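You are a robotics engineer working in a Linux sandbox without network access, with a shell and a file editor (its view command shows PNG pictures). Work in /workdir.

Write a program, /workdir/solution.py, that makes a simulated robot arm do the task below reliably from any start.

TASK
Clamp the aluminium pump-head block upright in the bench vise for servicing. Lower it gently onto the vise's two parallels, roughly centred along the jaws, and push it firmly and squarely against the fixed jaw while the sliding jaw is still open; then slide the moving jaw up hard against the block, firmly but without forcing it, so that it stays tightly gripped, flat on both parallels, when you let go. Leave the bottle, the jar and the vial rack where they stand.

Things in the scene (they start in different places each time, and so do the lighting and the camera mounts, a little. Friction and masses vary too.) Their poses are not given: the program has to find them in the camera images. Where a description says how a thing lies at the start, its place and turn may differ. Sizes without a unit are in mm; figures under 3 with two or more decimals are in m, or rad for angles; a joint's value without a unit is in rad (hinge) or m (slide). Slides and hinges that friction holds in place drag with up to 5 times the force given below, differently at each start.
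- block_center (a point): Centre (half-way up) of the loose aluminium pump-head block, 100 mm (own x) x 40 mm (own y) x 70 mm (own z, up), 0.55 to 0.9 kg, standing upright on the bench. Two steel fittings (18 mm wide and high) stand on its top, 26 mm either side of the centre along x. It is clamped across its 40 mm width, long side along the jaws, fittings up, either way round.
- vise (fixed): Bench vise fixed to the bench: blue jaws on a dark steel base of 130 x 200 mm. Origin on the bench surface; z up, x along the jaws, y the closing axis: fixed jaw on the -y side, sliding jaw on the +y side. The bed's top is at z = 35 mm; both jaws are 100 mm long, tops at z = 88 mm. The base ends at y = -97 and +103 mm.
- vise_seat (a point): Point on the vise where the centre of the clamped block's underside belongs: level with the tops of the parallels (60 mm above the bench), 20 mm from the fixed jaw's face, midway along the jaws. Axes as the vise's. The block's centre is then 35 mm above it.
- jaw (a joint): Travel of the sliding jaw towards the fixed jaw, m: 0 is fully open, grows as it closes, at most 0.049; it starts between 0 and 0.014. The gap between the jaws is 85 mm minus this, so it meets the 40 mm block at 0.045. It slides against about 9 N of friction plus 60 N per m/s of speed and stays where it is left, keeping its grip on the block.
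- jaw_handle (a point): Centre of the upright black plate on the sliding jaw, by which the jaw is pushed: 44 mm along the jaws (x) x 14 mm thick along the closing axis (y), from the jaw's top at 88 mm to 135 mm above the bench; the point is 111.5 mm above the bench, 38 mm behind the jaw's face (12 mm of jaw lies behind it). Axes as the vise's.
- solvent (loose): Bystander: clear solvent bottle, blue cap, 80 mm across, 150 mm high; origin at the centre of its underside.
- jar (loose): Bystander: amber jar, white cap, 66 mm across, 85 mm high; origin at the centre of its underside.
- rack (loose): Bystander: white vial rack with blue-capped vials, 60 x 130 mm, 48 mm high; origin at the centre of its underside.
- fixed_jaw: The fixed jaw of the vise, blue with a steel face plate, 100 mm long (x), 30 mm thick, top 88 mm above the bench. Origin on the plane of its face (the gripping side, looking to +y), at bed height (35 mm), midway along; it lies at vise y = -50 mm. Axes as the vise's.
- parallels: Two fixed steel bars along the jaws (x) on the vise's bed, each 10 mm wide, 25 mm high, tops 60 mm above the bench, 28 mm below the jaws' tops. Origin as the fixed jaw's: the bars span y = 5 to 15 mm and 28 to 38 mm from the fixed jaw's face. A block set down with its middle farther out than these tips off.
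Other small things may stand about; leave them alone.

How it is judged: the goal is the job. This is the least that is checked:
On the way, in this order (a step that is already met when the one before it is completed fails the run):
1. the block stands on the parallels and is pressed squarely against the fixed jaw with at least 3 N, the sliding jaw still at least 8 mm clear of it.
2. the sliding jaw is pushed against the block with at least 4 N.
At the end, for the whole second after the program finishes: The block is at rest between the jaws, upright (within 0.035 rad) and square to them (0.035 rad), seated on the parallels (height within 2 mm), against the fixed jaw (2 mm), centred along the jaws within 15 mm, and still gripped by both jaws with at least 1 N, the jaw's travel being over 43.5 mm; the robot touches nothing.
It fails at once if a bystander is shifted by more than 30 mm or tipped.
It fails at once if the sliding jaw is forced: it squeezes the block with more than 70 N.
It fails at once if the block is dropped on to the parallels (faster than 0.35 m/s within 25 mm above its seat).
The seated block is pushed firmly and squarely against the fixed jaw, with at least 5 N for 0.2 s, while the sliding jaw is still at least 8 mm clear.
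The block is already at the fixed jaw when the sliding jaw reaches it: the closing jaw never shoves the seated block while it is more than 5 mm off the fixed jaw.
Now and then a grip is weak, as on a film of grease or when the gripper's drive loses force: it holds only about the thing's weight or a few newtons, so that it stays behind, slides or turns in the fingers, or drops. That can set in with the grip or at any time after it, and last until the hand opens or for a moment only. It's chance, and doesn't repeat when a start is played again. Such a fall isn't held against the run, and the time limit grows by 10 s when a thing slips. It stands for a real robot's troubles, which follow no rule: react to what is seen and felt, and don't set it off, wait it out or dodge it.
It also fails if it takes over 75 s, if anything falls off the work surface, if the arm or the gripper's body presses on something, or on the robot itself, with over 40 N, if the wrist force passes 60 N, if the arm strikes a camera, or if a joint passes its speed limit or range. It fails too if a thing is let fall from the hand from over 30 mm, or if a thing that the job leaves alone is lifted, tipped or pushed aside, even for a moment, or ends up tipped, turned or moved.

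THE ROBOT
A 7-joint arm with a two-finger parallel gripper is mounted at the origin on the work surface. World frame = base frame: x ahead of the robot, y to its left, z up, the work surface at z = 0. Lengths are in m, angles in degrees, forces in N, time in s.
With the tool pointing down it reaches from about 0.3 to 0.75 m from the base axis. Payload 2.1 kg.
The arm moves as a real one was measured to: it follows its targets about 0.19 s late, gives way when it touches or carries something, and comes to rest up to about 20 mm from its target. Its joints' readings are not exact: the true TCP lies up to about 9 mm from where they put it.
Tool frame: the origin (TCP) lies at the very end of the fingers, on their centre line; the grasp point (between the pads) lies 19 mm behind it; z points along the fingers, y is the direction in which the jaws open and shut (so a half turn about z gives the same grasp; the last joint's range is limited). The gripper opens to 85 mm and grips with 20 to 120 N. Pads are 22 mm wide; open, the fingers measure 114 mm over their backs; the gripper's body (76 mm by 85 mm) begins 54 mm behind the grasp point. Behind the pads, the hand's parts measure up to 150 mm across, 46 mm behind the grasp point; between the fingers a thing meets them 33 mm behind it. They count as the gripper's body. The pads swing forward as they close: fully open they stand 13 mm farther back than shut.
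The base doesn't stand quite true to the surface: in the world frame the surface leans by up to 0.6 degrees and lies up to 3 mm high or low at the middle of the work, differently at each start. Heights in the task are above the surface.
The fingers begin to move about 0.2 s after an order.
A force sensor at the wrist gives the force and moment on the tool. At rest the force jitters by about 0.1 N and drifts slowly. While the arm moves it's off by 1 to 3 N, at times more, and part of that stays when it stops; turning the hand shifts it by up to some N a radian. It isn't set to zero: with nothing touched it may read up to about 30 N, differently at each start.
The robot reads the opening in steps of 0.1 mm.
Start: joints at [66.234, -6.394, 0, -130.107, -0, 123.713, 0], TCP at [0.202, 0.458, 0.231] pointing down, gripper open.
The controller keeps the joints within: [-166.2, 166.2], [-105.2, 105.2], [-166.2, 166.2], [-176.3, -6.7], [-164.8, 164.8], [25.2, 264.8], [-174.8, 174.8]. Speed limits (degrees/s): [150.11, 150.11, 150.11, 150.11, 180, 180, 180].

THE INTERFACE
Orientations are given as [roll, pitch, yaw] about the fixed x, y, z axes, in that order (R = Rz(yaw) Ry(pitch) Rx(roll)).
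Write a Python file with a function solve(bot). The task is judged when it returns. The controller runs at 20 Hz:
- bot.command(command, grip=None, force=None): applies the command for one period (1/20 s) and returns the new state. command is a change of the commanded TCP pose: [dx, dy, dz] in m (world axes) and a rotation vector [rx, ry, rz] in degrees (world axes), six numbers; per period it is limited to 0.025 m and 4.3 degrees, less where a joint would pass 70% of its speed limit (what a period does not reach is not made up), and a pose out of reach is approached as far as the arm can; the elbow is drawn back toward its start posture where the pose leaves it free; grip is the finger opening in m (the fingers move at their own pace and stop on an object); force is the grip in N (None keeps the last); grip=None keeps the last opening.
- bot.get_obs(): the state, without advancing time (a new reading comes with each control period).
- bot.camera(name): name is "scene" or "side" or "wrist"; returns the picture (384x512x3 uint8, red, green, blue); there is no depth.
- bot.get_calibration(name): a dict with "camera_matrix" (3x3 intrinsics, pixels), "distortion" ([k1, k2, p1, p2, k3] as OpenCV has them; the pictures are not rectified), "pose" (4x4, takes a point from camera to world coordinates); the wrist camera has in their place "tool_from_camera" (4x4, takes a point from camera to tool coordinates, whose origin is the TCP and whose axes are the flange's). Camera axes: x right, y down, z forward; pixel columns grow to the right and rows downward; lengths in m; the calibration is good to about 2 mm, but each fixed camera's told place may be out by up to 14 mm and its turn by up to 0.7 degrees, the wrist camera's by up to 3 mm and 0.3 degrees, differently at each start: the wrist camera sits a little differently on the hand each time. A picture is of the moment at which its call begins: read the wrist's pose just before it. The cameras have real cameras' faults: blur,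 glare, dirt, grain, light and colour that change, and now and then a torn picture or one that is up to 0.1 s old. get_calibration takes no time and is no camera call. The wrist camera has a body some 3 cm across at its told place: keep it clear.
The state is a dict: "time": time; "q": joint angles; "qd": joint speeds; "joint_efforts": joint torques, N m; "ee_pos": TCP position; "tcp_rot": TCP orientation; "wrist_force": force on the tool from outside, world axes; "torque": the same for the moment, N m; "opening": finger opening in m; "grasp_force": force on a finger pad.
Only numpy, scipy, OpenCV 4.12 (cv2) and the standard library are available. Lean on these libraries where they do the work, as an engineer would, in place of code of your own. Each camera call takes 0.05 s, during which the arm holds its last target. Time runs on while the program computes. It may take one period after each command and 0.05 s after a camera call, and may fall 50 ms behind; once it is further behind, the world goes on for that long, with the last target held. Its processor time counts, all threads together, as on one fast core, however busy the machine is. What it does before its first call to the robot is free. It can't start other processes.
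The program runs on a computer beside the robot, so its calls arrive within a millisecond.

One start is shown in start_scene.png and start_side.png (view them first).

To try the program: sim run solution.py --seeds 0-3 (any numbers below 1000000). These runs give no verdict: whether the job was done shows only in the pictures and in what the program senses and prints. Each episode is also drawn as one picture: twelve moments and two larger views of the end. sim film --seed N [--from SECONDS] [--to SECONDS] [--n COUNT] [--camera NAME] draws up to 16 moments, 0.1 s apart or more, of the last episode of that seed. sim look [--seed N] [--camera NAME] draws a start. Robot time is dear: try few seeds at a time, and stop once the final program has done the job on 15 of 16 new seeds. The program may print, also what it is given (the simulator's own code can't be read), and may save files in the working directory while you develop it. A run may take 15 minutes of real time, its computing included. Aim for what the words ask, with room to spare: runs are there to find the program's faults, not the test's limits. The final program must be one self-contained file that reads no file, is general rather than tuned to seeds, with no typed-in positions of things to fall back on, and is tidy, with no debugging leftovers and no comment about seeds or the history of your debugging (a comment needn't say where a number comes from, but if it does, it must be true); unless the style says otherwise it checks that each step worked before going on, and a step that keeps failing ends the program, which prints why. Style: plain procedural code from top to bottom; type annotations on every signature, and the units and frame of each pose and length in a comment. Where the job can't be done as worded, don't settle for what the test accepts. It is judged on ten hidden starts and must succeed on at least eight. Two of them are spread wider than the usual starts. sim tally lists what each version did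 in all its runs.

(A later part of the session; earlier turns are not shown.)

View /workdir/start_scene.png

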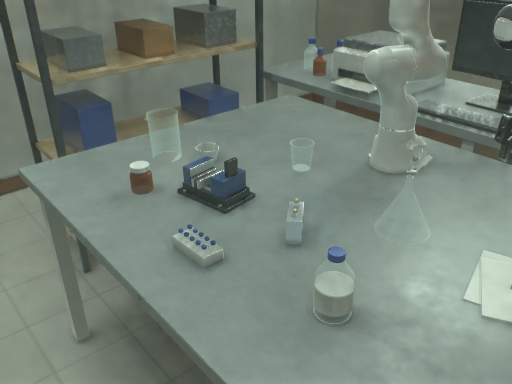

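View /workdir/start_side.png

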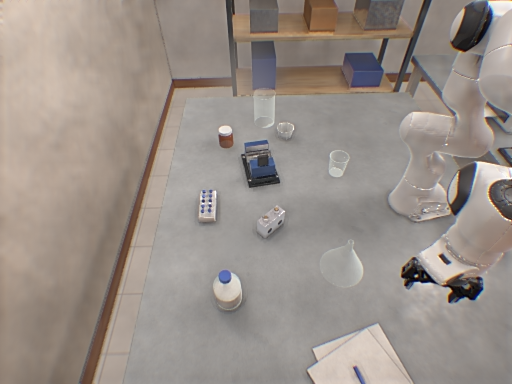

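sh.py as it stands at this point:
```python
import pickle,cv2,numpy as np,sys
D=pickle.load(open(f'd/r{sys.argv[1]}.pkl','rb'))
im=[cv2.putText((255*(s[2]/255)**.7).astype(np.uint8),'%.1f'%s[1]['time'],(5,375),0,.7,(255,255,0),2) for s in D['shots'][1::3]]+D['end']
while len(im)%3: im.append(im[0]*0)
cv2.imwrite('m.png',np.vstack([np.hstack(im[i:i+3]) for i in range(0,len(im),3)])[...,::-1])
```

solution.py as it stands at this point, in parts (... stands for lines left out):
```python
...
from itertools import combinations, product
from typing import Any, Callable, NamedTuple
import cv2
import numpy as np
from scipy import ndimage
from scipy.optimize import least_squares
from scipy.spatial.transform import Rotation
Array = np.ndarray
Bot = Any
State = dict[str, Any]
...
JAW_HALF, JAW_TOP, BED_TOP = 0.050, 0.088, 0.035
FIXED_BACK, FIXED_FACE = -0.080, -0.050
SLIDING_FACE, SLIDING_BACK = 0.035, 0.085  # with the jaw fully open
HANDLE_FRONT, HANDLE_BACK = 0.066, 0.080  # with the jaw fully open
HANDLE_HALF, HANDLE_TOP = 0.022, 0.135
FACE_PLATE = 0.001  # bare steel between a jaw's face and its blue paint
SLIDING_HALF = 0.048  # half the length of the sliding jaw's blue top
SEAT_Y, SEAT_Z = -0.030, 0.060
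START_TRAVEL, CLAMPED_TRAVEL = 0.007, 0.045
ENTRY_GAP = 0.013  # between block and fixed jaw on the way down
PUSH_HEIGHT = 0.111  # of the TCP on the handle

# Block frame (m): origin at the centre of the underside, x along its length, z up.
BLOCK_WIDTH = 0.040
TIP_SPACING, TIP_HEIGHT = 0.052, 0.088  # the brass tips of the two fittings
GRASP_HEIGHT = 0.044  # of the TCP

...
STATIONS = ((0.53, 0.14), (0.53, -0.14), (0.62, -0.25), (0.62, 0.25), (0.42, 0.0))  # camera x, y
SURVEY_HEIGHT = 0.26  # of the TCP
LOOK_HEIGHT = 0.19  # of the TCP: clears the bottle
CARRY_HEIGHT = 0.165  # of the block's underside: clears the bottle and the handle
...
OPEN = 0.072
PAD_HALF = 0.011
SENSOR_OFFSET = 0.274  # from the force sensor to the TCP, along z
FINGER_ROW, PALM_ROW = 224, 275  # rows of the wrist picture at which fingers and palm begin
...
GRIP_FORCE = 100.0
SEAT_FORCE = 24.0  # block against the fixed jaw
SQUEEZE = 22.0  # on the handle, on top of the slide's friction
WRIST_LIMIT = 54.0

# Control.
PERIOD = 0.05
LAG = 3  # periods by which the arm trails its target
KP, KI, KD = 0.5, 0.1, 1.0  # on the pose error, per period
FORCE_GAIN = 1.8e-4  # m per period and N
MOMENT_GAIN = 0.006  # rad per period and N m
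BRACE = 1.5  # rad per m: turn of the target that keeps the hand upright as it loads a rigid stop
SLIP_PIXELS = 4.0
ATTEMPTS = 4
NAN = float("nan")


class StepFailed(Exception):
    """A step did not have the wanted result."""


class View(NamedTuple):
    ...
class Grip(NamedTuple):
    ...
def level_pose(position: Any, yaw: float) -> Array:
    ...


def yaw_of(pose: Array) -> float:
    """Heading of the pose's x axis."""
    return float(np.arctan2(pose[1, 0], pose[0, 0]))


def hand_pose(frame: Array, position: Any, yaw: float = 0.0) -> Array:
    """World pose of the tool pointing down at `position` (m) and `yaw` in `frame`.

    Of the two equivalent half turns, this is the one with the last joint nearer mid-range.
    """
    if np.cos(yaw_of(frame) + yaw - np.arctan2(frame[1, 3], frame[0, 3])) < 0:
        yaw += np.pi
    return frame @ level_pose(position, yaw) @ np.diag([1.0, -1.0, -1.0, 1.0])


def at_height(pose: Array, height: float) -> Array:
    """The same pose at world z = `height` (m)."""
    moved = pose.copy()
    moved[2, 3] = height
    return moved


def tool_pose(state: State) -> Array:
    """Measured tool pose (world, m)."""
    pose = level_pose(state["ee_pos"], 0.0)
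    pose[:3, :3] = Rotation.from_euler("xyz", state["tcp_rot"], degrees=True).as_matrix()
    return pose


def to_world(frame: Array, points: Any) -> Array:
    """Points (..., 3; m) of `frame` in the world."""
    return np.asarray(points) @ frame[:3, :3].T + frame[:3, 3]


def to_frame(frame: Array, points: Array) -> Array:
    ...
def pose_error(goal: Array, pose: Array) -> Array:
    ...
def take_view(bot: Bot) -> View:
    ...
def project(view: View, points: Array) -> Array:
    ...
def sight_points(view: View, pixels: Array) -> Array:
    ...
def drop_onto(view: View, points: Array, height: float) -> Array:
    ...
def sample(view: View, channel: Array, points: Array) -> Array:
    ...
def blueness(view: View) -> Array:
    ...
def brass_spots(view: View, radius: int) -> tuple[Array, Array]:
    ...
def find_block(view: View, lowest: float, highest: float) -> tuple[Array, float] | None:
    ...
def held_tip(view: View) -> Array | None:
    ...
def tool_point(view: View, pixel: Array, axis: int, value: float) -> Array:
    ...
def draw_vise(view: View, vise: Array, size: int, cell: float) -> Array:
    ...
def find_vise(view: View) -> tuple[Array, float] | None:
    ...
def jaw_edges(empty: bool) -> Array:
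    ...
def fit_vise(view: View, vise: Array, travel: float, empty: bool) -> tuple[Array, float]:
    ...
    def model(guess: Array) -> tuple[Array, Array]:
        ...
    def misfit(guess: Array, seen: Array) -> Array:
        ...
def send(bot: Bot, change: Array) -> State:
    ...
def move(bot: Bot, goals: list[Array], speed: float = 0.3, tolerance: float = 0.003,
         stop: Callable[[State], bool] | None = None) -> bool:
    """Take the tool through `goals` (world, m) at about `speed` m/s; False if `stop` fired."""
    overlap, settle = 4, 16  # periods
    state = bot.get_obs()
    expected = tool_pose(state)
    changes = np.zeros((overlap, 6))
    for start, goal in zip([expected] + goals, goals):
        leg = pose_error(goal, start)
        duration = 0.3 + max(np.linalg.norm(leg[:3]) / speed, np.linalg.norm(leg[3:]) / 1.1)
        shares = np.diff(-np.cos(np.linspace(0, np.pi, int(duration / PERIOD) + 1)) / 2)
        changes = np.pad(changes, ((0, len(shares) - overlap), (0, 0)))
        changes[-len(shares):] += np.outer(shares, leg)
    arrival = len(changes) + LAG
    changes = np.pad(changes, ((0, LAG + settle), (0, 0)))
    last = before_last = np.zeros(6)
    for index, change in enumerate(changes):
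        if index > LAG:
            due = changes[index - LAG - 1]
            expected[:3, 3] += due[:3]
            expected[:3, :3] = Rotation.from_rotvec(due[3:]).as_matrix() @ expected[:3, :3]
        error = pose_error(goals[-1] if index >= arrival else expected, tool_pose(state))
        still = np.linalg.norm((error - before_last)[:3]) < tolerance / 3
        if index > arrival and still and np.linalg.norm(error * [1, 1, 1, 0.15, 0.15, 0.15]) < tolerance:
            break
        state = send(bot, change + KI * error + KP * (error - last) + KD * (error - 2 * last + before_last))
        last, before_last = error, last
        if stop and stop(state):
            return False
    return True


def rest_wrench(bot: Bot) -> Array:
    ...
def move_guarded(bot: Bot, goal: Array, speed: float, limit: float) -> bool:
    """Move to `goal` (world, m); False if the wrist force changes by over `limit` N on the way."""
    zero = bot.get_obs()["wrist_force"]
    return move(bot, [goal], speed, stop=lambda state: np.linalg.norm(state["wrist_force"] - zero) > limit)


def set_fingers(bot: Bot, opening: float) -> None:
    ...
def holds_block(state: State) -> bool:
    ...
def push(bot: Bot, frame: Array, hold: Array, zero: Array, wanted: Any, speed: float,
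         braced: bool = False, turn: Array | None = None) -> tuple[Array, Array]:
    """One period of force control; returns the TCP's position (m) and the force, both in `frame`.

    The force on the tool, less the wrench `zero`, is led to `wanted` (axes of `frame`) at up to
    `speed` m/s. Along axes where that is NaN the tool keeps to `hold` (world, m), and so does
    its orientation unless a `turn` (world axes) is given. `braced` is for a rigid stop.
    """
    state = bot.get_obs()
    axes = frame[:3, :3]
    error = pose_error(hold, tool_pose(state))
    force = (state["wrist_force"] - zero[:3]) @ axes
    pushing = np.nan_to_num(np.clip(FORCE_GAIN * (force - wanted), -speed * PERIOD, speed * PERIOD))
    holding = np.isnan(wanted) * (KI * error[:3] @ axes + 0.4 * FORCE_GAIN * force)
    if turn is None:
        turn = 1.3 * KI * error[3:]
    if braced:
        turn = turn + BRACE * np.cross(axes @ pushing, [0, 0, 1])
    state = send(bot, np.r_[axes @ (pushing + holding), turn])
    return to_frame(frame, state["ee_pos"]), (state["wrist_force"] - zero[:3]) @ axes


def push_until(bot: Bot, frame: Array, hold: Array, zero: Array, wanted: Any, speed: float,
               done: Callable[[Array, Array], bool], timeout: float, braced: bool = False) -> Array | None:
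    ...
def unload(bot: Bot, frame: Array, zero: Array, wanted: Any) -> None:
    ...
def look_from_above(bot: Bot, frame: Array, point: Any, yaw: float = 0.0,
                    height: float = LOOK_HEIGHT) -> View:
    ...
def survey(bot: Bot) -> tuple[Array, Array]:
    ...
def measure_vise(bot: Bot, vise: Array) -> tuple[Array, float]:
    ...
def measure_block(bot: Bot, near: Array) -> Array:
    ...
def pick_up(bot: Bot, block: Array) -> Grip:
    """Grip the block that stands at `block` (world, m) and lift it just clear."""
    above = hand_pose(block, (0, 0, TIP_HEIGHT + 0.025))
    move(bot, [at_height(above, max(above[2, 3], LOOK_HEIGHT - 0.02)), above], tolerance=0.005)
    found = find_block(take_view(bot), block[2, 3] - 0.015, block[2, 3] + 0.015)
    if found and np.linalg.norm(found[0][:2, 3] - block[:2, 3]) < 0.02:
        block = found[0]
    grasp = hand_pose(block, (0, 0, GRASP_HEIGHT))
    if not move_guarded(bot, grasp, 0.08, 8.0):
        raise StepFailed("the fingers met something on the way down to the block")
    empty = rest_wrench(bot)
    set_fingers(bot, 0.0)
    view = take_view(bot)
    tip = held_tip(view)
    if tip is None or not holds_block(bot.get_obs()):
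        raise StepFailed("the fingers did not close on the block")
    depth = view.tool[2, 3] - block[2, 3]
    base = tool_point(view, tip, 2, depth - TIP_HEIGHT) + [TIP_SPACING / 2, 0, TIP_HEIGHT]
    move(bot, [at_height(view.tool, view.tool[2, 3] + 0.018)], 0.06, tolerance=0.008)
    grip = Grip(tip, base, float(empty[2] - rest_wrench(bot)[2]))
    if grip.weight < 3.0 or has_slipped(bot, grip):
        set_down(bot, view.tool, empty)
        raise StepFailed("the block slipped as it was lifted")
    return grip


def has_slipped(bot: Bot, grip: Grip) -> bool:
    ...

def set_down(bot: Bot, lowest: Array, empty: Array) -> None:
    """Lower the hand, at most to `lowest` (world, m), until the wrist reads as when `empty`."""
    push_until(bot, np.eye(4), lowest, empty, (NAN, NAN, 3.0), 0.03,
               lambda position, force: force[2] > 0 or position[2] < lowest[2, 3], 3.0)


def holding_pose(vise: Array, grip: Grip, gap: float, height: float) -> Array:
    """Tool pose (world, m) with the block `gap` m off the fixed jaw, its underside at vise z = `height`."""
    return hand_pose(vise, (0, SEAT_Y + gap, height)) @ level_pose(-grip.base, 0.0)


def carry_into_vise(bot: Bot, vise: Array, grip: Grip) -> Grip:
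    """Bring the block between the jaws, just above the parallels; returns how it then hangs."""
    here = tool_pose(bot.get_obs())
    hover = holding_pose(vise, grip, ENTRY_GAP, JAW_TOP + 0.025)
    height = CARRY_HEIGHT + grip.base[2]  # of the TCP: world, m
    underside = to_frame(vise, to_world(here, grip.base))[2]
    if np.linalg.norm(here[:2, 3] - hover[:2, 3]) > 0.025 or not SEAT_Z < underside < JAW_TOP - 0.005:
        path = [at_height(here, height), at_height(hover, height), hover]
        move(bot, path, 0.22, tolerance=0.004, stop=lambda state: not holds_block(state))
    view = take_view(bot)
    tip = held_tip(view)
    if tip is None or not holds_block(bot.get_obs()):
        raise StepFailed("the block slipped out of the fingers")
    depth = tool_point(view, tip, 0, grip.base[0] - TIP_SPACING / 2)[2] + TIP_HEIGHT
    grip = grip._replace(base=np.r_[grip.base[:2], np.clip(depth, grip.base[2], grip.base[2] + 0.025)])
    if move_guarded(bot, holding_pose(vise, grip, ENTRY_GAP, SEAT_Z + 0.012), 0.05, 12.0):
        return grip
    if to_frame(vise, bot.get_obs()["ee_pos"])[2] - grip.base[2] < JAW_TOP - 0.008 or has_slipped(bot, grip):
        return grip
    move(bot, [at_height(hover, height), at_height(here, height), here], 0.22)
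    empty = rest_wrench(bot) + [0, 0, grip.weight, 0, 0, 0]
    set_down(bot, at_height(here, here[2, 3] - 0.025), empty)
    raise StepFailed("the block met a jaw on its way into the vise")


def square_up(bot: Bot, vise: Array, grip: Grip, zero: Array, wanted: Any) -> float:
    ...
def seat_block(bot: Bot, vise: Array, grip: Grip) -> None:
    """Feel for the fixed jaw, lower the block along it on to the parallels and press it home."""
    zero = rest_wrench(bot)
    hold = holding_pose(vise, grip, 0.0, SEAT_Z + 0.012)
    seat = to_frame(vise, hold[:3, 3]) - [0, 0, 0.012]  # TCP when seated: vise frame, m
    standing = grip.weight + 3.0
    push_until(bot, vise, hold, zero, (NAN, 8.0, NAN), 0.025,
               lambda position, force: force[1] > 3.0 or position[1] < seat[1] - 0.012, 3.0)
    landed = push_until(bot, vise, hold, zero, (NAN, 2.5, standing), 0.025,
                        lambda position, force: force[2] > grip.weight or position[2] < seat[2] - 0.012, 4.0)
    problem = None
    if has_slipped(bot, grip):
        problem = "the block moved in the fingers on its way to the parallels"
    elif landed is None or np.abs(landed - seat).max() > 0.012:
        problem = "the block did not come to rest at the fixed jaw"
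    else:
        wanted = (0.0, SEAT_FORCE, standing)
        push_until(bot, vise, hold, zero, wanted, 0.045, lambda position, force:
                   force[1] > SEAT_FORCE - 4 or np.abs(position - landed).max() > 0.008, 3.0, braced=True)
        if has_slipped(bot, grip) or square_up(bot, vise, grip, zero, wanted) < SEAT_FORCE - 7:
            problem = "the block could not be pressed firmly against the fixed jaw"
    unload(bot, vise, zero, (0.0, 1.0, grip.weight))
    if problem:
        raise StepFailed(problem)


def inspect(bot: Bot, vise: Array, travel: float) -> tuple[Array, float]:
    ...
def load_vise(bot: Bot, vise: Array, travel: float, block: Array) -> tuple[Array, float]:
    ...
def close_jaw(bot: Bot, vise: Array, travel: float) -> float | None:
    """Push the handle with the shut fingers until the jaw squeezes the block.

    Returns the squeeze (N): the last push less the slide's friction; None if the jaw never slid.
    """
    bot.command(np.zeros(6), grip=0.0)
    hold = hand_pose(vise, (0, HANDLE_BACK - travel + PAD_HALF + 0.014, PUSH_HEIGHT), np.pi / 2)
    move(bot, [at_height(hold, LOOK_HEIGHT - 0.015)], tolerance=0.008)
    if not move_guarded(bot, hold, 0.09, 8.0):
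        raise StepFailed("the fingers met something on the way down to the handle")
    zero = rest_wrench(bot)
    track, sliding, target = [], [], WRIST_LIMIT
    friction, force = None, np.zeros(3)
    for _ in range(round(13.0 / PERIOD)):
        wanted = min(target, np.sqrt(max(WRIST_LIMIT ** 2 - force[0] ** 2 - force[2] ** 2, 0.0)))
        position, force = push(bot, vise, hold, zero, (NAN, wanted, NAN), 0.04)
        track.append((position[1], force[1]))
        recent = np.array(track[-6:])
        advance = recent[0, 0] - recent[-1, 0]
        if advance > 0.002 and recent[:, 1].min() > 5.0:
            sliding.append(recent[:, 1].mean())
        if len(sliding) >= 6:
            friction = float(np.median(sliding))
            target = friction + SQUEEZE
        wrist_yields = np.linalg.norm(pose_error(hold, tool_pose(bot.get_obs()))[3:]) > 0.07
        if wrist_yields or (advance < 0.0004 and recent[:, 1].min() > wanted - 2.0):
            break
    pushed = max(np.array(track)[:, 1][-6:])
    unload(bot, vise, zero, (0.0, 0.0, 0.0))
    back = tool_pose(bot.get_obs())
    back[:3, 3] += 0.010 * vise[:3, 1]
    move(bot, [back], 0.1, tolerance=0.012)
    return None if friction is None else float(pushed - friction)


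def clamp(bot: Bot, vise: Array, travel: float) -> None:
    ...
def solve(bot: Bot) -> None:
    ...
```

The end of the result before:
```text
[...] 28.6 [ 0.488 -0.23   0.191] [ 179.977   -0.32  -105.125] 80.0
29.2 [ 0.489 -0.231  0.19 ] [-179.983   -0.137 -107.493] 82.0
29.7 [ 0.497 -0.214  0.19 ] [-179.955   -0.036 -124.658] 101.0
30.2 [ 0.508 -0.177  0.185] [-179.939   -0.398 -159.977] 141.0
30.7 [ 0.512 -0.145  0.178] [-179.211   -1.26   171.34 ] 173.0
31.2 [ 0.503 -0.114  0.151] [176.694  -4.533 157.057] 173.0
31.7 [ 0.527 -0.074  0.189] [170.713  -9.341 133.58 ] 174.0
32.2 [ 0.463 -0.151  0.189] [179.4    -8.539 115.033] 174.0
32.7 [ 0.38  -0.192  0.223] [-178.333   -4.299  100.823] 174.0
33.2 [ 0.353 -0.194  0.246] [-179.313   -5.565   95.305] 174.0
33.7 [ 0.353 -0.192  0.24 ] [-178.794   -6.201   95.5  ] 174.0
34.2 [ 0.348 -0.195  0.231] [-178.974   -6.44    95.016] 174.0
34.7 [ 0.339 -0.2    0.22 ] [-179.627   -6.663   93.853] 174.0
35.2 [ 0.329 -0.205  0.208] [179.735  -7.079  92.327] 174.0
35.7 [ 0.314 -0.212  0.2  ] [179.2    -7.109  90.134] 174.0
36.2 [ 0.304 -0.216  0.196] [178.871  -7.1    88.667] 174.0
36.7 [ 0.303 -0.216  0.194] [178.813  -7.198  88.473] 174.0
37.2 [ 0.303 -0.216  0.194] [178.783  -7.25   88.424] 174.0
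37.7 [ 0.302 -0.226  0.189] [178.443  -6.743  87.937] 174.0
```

```bash
cd /workdir; python3 - <<'E'
import re
s=open('solution.py').read()
def rep(a,b):
    global s
    assert s.count(a)==1,a
    s=s.replace(a,b)
a=s.index("def hand_pose("); b=s.index("def at_height(")
s=s[:a]+'''def wrist_twist(tool: Array) -> float:
    """Heading of a downward tool pose against the arm's bearing: 0 with the last joint mid-range."""
    twist = yaw_of(tool) - np.arctan2(tool[1, 3], tool[0, 3])
    return float(np.arctan2(np.sin(twist), np.cos(twist)))


'''+s[b:]
rep('''def to_world(''','''def hand_pose(bot: Bot, frame: Array, position: Any, yaw: float = 0.0) -> Array:
    """World pose of the tool pointing down at `position` (m) and `yaw` in `frame`.

    Of the two equivalent half turns it favours the last joint's mid-range, then the shorter turn.
    """
    now = wrist_twist(tool_pose(bot.get_obs()))
    poses = [frame @ level_pose(position, yaw + half) @ np.diag([1.0, -1.0, -1.0, 1.0]) for half in (0, np.pi)]
    return min(poses, key=lambda pose: abs(wrist_twist(pose)) + 0.25 * abs(wrist_twist(pose) - now))


def to_world(''')
s=re.sub(r'(?<!def )hand_pose\((?!bot)',r'hand_pose(bot, ',s)
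s=re.sub(r'(?<!def )holding_pose\(',r'holding_pose(bot, ',s)
rep("def holding_pose(vise","def holding_pose(bot: Bot, vise")
rep('''    """Take the tool through `goals` (world, m) at about `speed` m/s; False if `stop` fired."""''',
'''    """Take the tool through `goals` (world, m) at about `speed` m/s and settle to `tolerance` m.

    Returns False if `stop` fired or the tool ended far from the last goal.
    """''')
rep('''        duration = 0.3 + max(np.linalg.norm(leg[:3]) / speed, np.linalg.norm(leg[3:]) / 1.1)
''','''        if abs(leg[5] - (wrist_twist(goal) - wrist_twist(start))) > np.pi:
            leg[3:] *= 1 - 2 * np.pi / np.linalg.norm(leg[3:])  # the long way round spares the last joint
        duration = 0.3 + max(np.linalg.norm(leg[:3]) / speed, np.linalg.norm(leg[3:]) / TURN_SPEED)
''')
rep('''        if stop and stop(state):
            return False
    return True
''','''        if stop and stop(state):
            return False
    return bool(np.linalg.norm(last[:3]) < 0.02 and np.linalg.norm(last[3:]) < 0.08)
''')
rep("KP, KI, KD =","TURN_SPEED = 1.0  # rad/s\nKP, KI, KD =")
rep('''    move(bot, [at_height(above, max(above[2, 3], LOOK_HEIGHT - 0.02)), above], tolerance=0.005)
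''','''    if not move(bot, [at_height(above, max(above[2, 3], LOOK_HEIGHT - 0.02)), above], tolerance=0.005):
        raise StepFailed("the hand cannot reach the block")
''')
rep('''    move(bot, [at_height(hold, LOOK_HEIGHT - 0.015)], tolerance=0.008)
''','''    if not move(bot, [at_height(hold, LOOK_HEIGHT - 0.015)], tolerance=0.008):
        raise StepFailed("the hand cannot reach the handle")
''')
rep('''    """Move to `goal` (world, m); False if the wrist force changes by over `limit` N on the way."""''','''    """Move to `goal` (world, m); False if it is not reached or the force changes by over `limit` N."""''')
rep("PUSH_HEIGHT =","FEEL_HEIGHT = 0.012  # of the block above the parallels while it feels for the fixed jaw\nPUSH_HEIGHT =")
s=s.replace("SEAT_Z + 0.012), 0.05","SEAT_Z + FEEL_HEIGHT), 0.05").replace("0.0, SEAT_Z + 0.012)","0.0, SEAT_Z + FEEL_HEIGHT)").replace("- [0, 0, 0.012]  #","- [0, 0, FEEL_HEIGHT]  #")
rep("NAN = float(\"nan\")","FREE = float(\"nan\")  # marks an axis on which no force is asked for")
s=s.replace("NAN","FREE").replace("that is NaN","that is FREE")
open('solution.py','w').write(s)
E
grep -n "hand_pose\|holding_pose\|FEEL" solution.py
cat > inj.txt <<'E'

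SQUEEZE=60.0
_carry=carry_into_vise; _n=[0]
def carry_into_vise(bot,vise,grip):
    _n[0]+=1
    if _n[0]==1:
        cmd=bot.command; p0=bot.get_obs()['ee_pos'][:2]; L=np.linalg.norm(p0-vise[:2,3])
        def c(x,grip=None,force=None):
            if np.linalg.norm(bot.get_obs()['ee_pos'][:2]-p0)>.12*L and _n[0]==1: grip=.06; _n[0]=2
            return cmd(x,grip=grip,force=force)
        bot.command=c
    return _carry(bot,vise,grip)
E
cat solution.py wrap.txt inj.txt > dev.py; sim run dev.py --seeds 1; sim run dev.py --seeds 7
```

```text
33:FEEL_HEIGHT = 0.012  # of the block above the parallels while it feels for the fixed jaw
126:def hand_pose(bot: Bot, frame: Array, position: Any, yaw: float = 0.0) -> Array:
453:    goal = at_height(hand_pose(bot, frame, [*point, 0], yaw), height)
501:    above = hand_pose(bot, block, (0, 0, TIP_HEIGHT + 0.025))
507:    grasp = hand_pose(bot, block, (0, 0, GRASP_HEIGHT))
538:def holding_pose(bot: Bot, vise: Array, grip: Grip, gap: float, height: float) -> Array:
540:    return hand_pose(bot, vise, (0, SEAT_Y + gap, height)) @ level_pose(-grip.base, 0.0)
546:    hover = holding_pose(bot, vise, grip, ENTRY_GAP, JAW_TOP + 0.025)
558:    if move_guarded(bot, holding_pose(bot, vise, grip, ENTRY_GAP, SEAT_Z + FEEL_HEIGHT), 0.05, 12.0):
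589:    hold = holding_pose(bot, vise, grip, 0.0, SEAT_Z + FEEL_HEIGHT)
590:    seat = to_frame(vise, hold[:3, 3]) - [0, 0, FEEL_HEIGHT]  # TCP when seated: vise frame, m
659:    hold = hand_pose(bot, vise, (0, HANDLE_BACK - travel + PAD_HALF + 0.014, PUSH_HEIGHT), np.pi / 2)
seed 1: ran (22.0 s, 0.05 s of it while the program computed)
  peaks (forces smoothed over 0.04 s; joint_speed as a share of its limit): {'wrist_N': 9.2, 'joint_speed': 0.53}
  printed:
      4.5 survey [640.2 -193.1 0.0 24.0] [548.2 128.4 -2.8 -135.0]
      6.3 measure_vise [634.5 -188.5 -1.8 25.8] -0.0021
      8.2 measure_block [550.2 132.5 -3.2 -135.1]
      13.6 pick_up [234.795  225.1364] [0.0014 0.0034 0.043 ] 6.8703
    Trying again: the block slipped out of the fingers.
    Stopped: no upright block is to be seen; it may have toppled.
    saved 11556
seed 1 drawn, picture: /workdir/pics/film_24_1.png
1 run
seed 7: ran (21.95 s)
  peaks (forces smoothed over 0.04 s; joint_speed as a share of its limit): {'wrist_N': 9.86, 'joint_speed': 0.47}
  printed:
      4.5 survey [524.2 -149.1 0.0 -16.0] [536.3 278.5 -2.4 82.1]
      5.7 measure_vise [521.0 -146.1 -0.7 -15.4] 0.0072
      8.1 measure_block [540.8 284.1 4.0 -98.2]
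      13.3 pick_up [237.0943 224.1275] [0.0003 0.002  0.0421] 7.4030
    Trying again: the block slipped out of the fingers.
    Stopped: no upright block is to be seen; it may have toppled.
    saved 81283
seed 7 drawn, picture: /workdir/pics/film_25_7.png
1 run
```

```bash
cd /workdir; sim film --seed 1 --from 14.6 --to 16.1 --n 16 --camera scene; python3 sh.py 81283
```

View /workdir/pics/film_24_1.png

View /workdir/m.png

```text
picture: /workdir/pics/part_0_1.png
```

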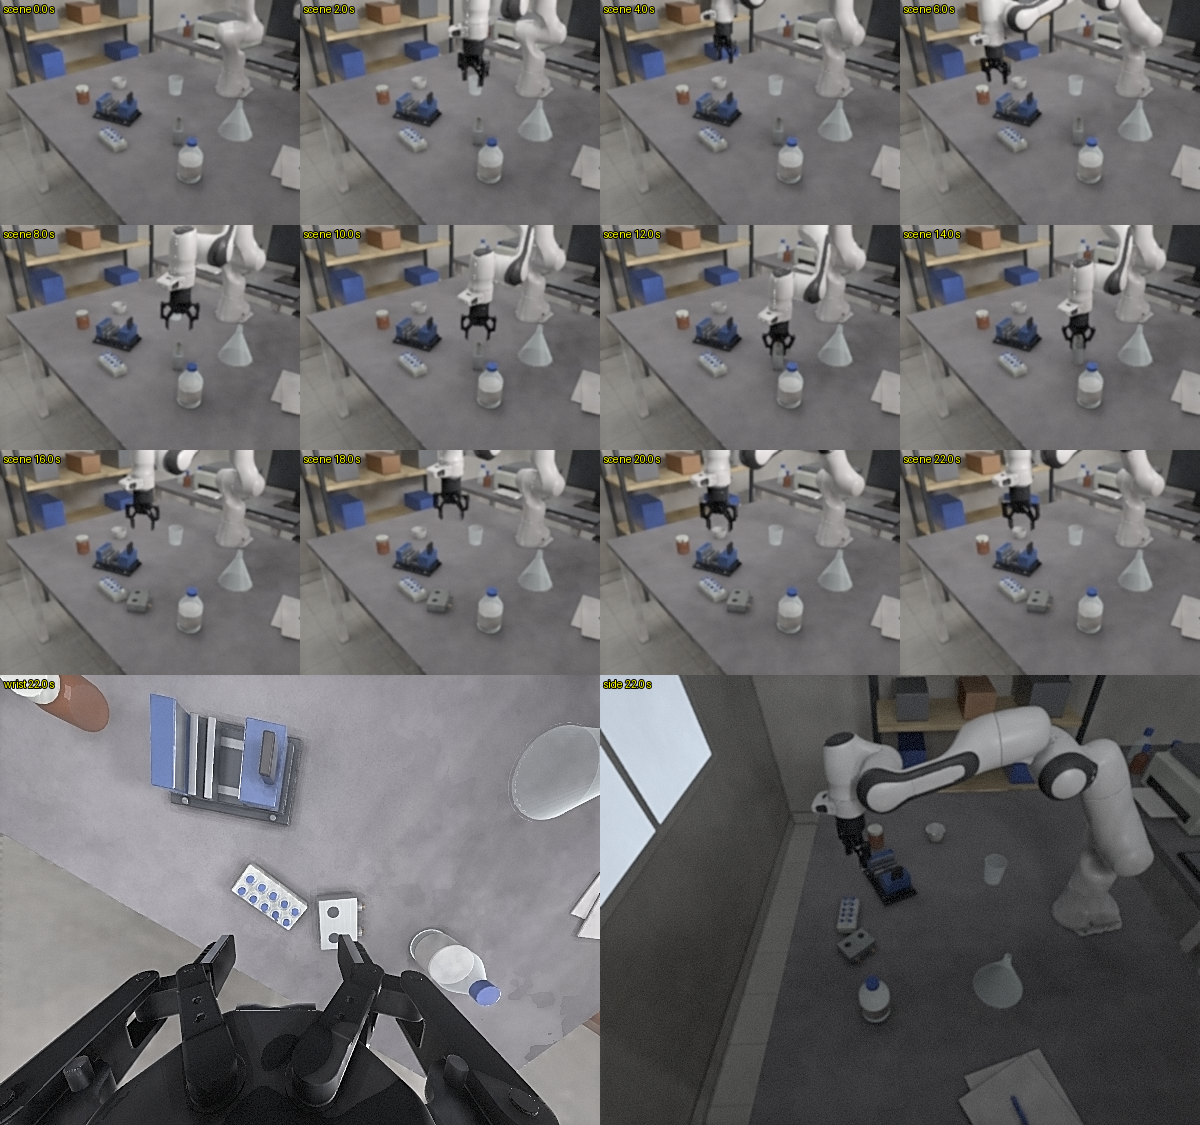

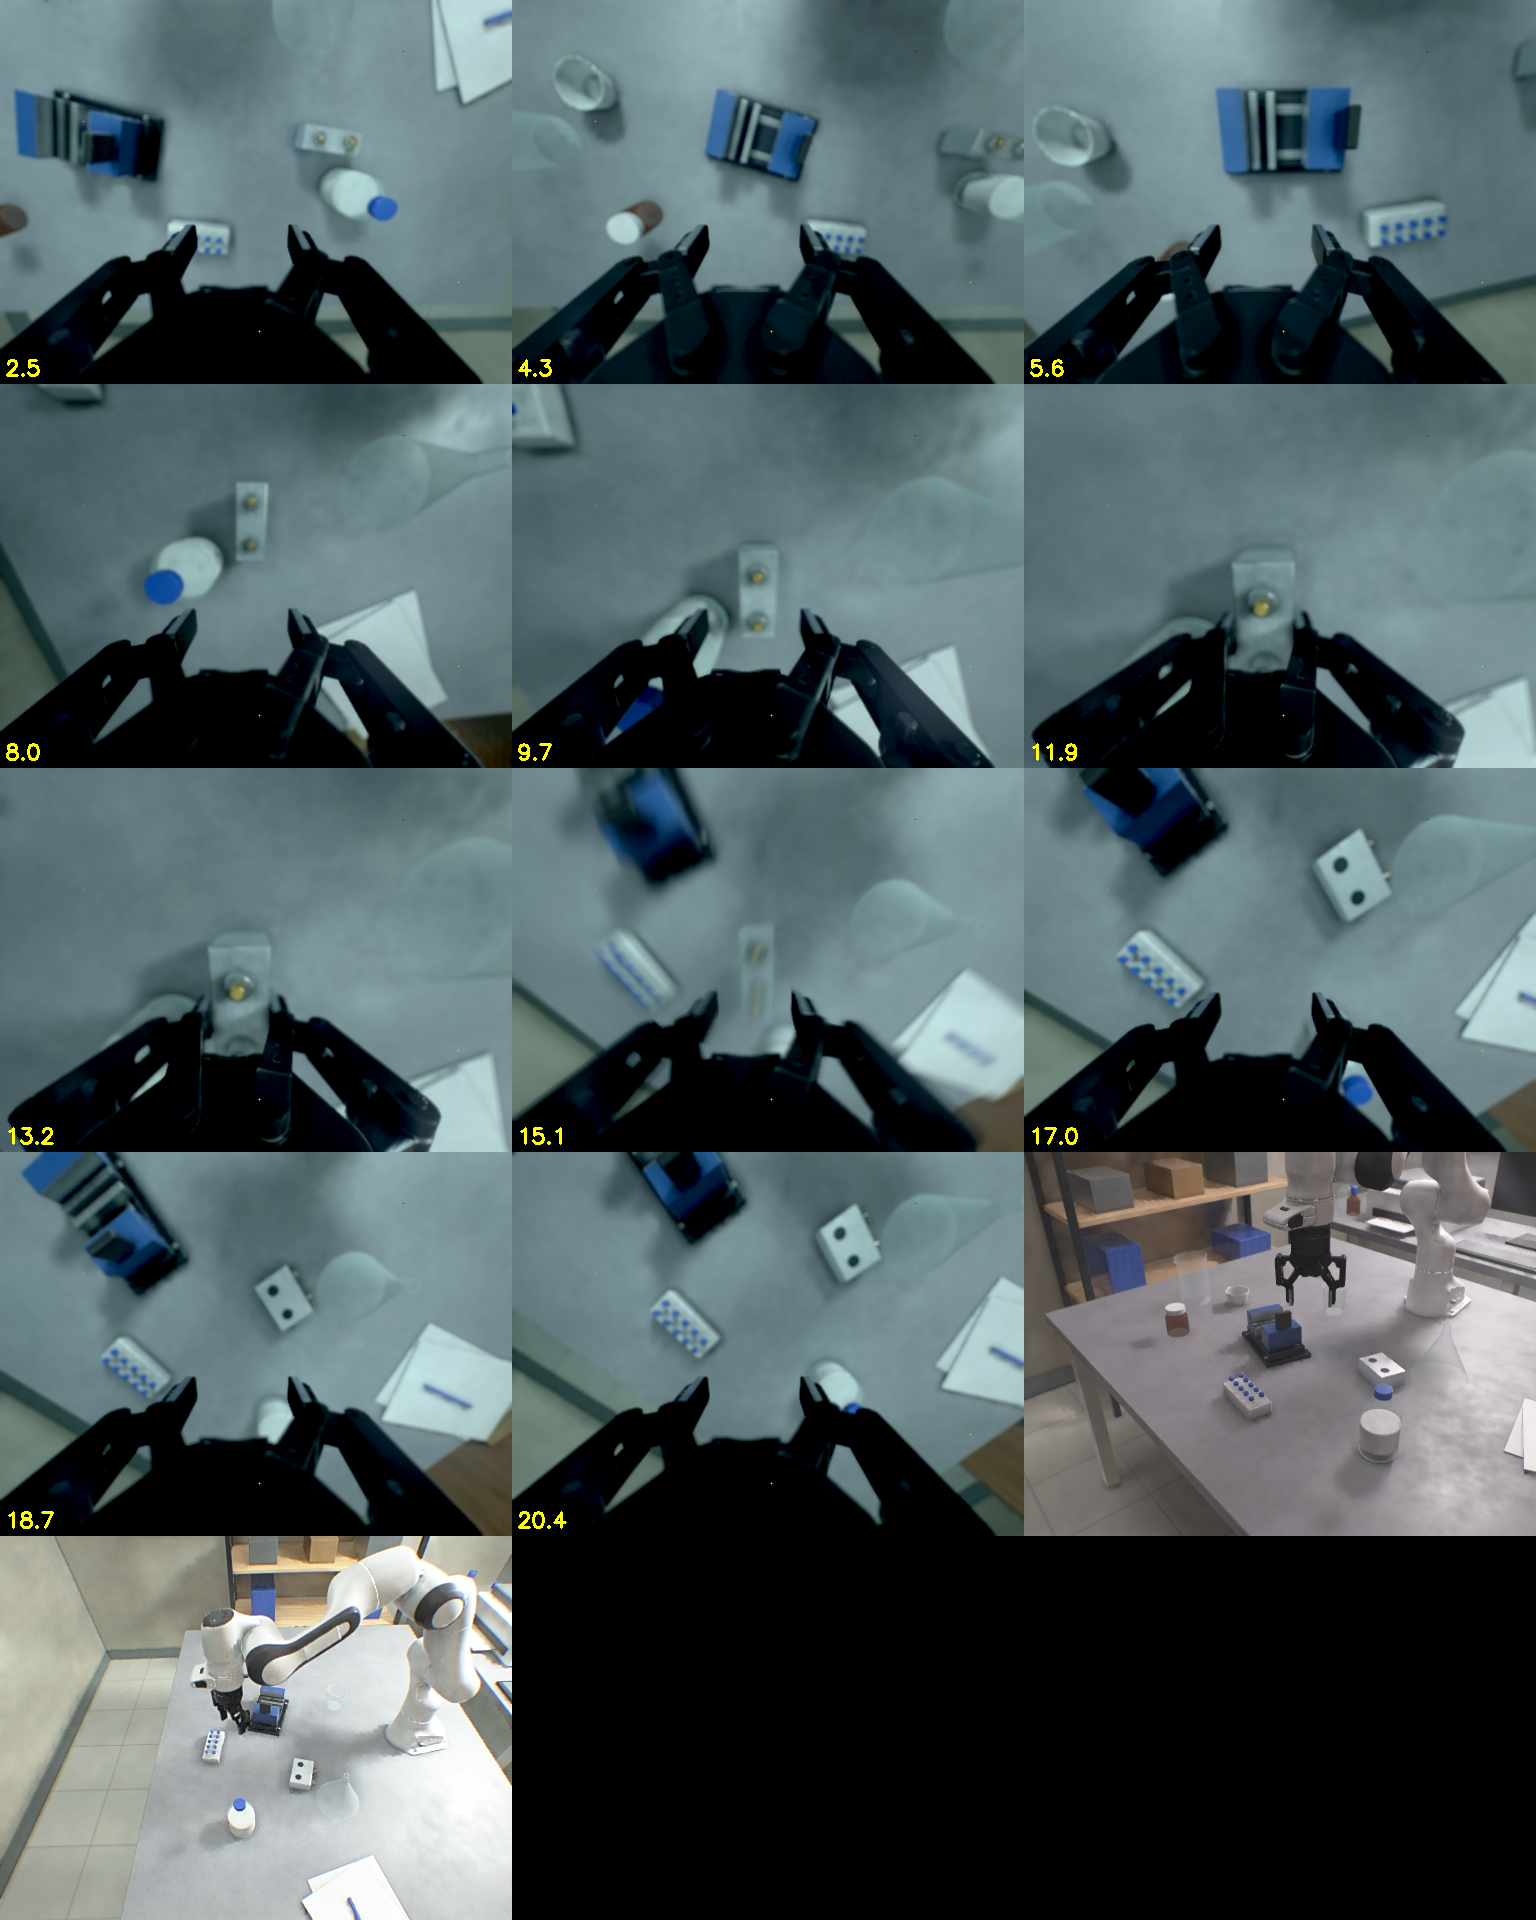

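View /workdir/pics/part_0_1.png

```bash
cd /workdir; python3 - <<'E'
import pickle,numpy as np
np.set_printoptions(precision=3,suppress=True,linewidth=200)
D=pickle.load(open('d/r65843.pkl','rb'))
for c,g,o in D['log'][::2]:
    if 11.5<o['time']<17: print(round(o['time'],2),o['ee_pos'],o['wrist_force'],round(o['opening']*1e3,1),round(o['grasp_force']))
E
```

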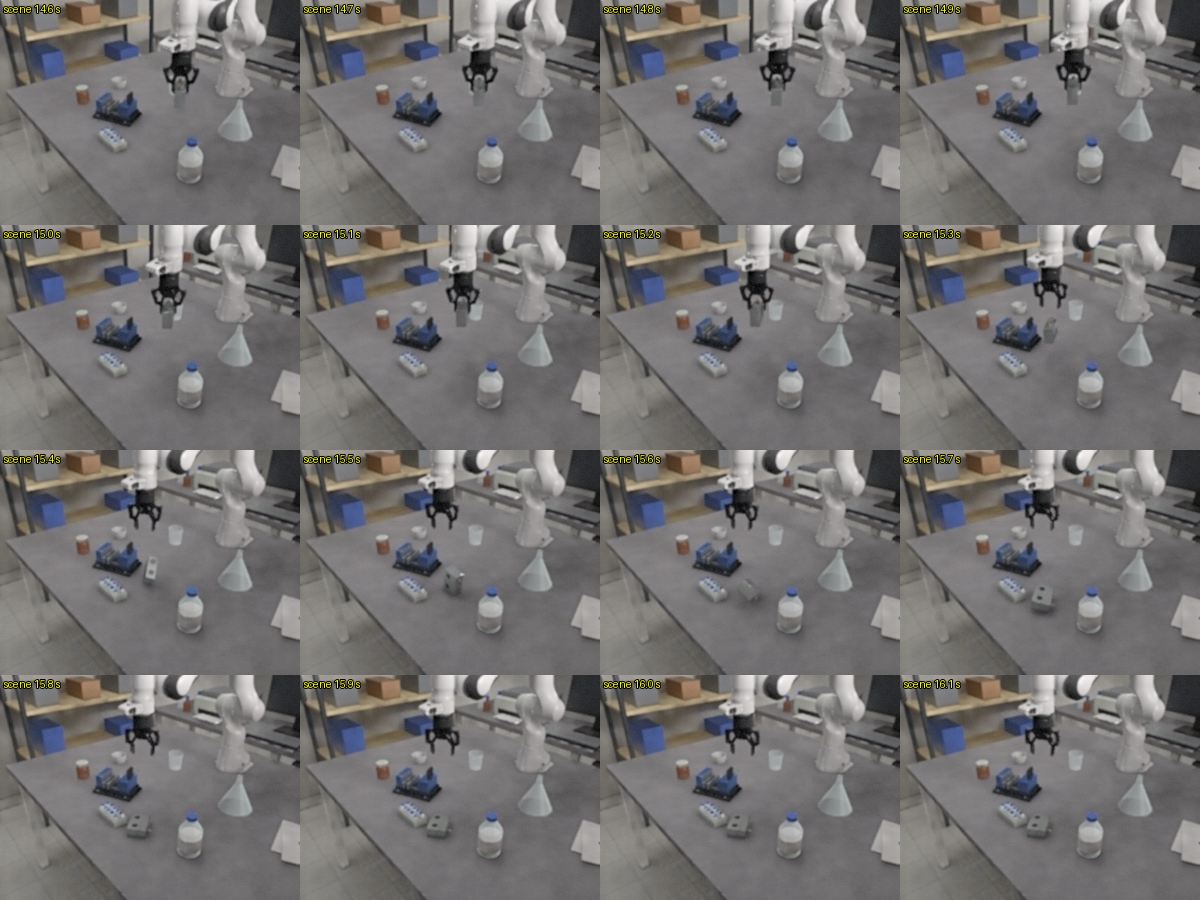

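```text
11.6 [0.614 0.143 0.042] [-3.8   -2.68  -4.902] 44.0 0
11.7 [0.615 0.144 0.042] [-5.779 -3.891  1.364] 38.4 103
11.95 [0.615 0.144 0.042] [-6.783 -3.249 -2.066] 38.4 103
12.05 [0.615 0.144 0.042] [-6.919 -3.207 -2.006] 38.4 103
12.15 [0.615 0.144 0.042] [-6.824 -3.149 -2.069] 38.4 103
12.25 [0.615 0.144 0.042] [-5.972 -3.061 -5.17 ] 38.4 102
12.35 [0.615 0.144 0.042] [-5.288 -3.081 -8.786] 38.4 102
12.45 [0.615 0.144 0.042] [ -4.512  -2.738 -12.885] 38.4 101
12.55 [0.616 0.144 0.043] [ -3.833  -2.996 -13.894] 38.4 101
12.65 [0.617 0.144 0.046] [ -3.515  -2.574 -13.816] 38.4 101
12.75 [0.617 0.144 0.049] [ -3.479  -2.793 -13.743] 38.4 101
12.85 [0.617 0.144 0.052] [ -3.729  -2.747 -13.262] 38.4 101
12.95 [0.617 0.144 0.054] [ -3.743  -2.668 -13.008] 38.4 101
13.05 [0.617 0.144 0.054] [ -3.744  -2.718 -13.207] 38.4 101
13.3 [0.617 0.144 0.055] [ -3.993  -2.847 -13.411] 37.6 106
13.4 [0.617 0.144 0.055] [ -3.821  -2.809 -13.81 ] 37.6 106
13.5 [0.617 0.144 0.056] [ -3.575  -2.729 -14.846] 37.6 106
13.6 [0.616 0.144 0.062] [ -3.706  -2.332 -15.744] 37.6 106
13.7 [0.617 0.144 0.076] [ -3.686  -2.241 -16.237] 37.6 107
13.8 [0.619 0.144 0.102] [ -3.107  -2.259 -15.236] 37.6 107
13.9 [0.621 0.144 0.133] [ -2.723  -3.066 -13.141] 37.6 107
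14.0 [0.62  0.144 0.164] [ -3.684  -2.362 -11.848] 37.6 107
14.1 [0.618 0.143 0.19 ] [ -4.247  -1.754 -10.899] 37.6 107
14.2 [0.616 0.143 0.207] [ -4.06   -2.486 -11.124] 37.6 107
14.3 [0.615 0.141 0.216] [ -4.181  -1.906 -12.136] 37.6 107
14.4 [0.614 0.136 0.217] [ -2.646  -1.571 -12.311] 37.6 107
14.5 [0.611 0.125 0.214] [ -2.451  -0.925 -13.733] 37.6 107
14.6 [0.604 0.107 0.209] [ -2.647  -1.724 -14.068] 37.6 107
14.7 [0.595 0.085 0.207] [ -2.879  -2.594 -14.266] 37.6 107
14.8 [0.585 0.061 0.209] [ -2.702  -2.862 -13.743] 37.6 107
14.9 [0.572 0.036 0.212] [ -2.939  -2.529 -12.166] 37.6 107
15.0 [0.558 0.011 0.213] [ -2.668  -1.148 -12.768] 37.6 107
15.1 [ 0.543 -0.015  0.213] [ -3.589  -1.751 -13.839] 37.6 107
15.2 [ 0.529 -0.042  0.211] [ -4.173  -2.334 -13.505] 37.6 107
15.3 [ 0.515 -0.068  0.21 ] [ -3.49   -2.99  -13.752] 37.6 107
15.4 [ 0.503 -0.093  0.21 ] [ -4.064  -3.379 -13.958] 37.6 107
15.5 [ 0.491 -0.115  0.211] [ -4.529  -3.046 -13.634] 37.6 107
15.6 [ 0.481 -0.134  0.211] [ -4.149  -2.952 -12.66 ] 37.6 107
15.7 [ 0.472 -0.152  0.211] [ -4.252  -3.584 -13.439] 37.6 107
15.8 [ 0.465 -0.167  0.21 ] [ -4.333  -3.842 -13.11 ] 37.6 107
15.9 [ 0.461 -0.177  0.21 ] [ -4.056  -4.178 -13.131] 37.6 107
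16.0 [ 0.458 -0.184  0.207] [ -3.777  -3.438 -12.326] 37.6 107
16.1 [ 0.456 -0.186  0.2  ] [ -3.626  -2.437 -11.683] 37.6 107
16.2 [ 0.455 -0.186  0.186] [ -4.376  -2.934 -12.127] 37.6 107
16.3 [ 0.454 -0.185  0.168] [ -4.202  -2.258 -14.153] 37.6 107
16.4 [ 0.453 -0.184  0.152] [ -2.877  -1.676 -14.904] 37.6 107
16.5 [ 0.454 -0.184  0.144] [ -3.583  -2.55  -15.877] 37.6 107
16.6 [ 0.456 -0.185  0.146] [ -3.835  -2.31  -14.383] 37.6 107
16.7 [ 0.46  -0.187  0.15 ] [ -3.113  -2.815 -13.235] 37.6 107
16.8 [ 0.462 -0.188  0.153] [ -3.261  -3.072 -12.485] 37.6 107
16.9 [ 0.462 -0.188  0.153] [ -3.307  -2.869 -13.062] 37.6 107
```

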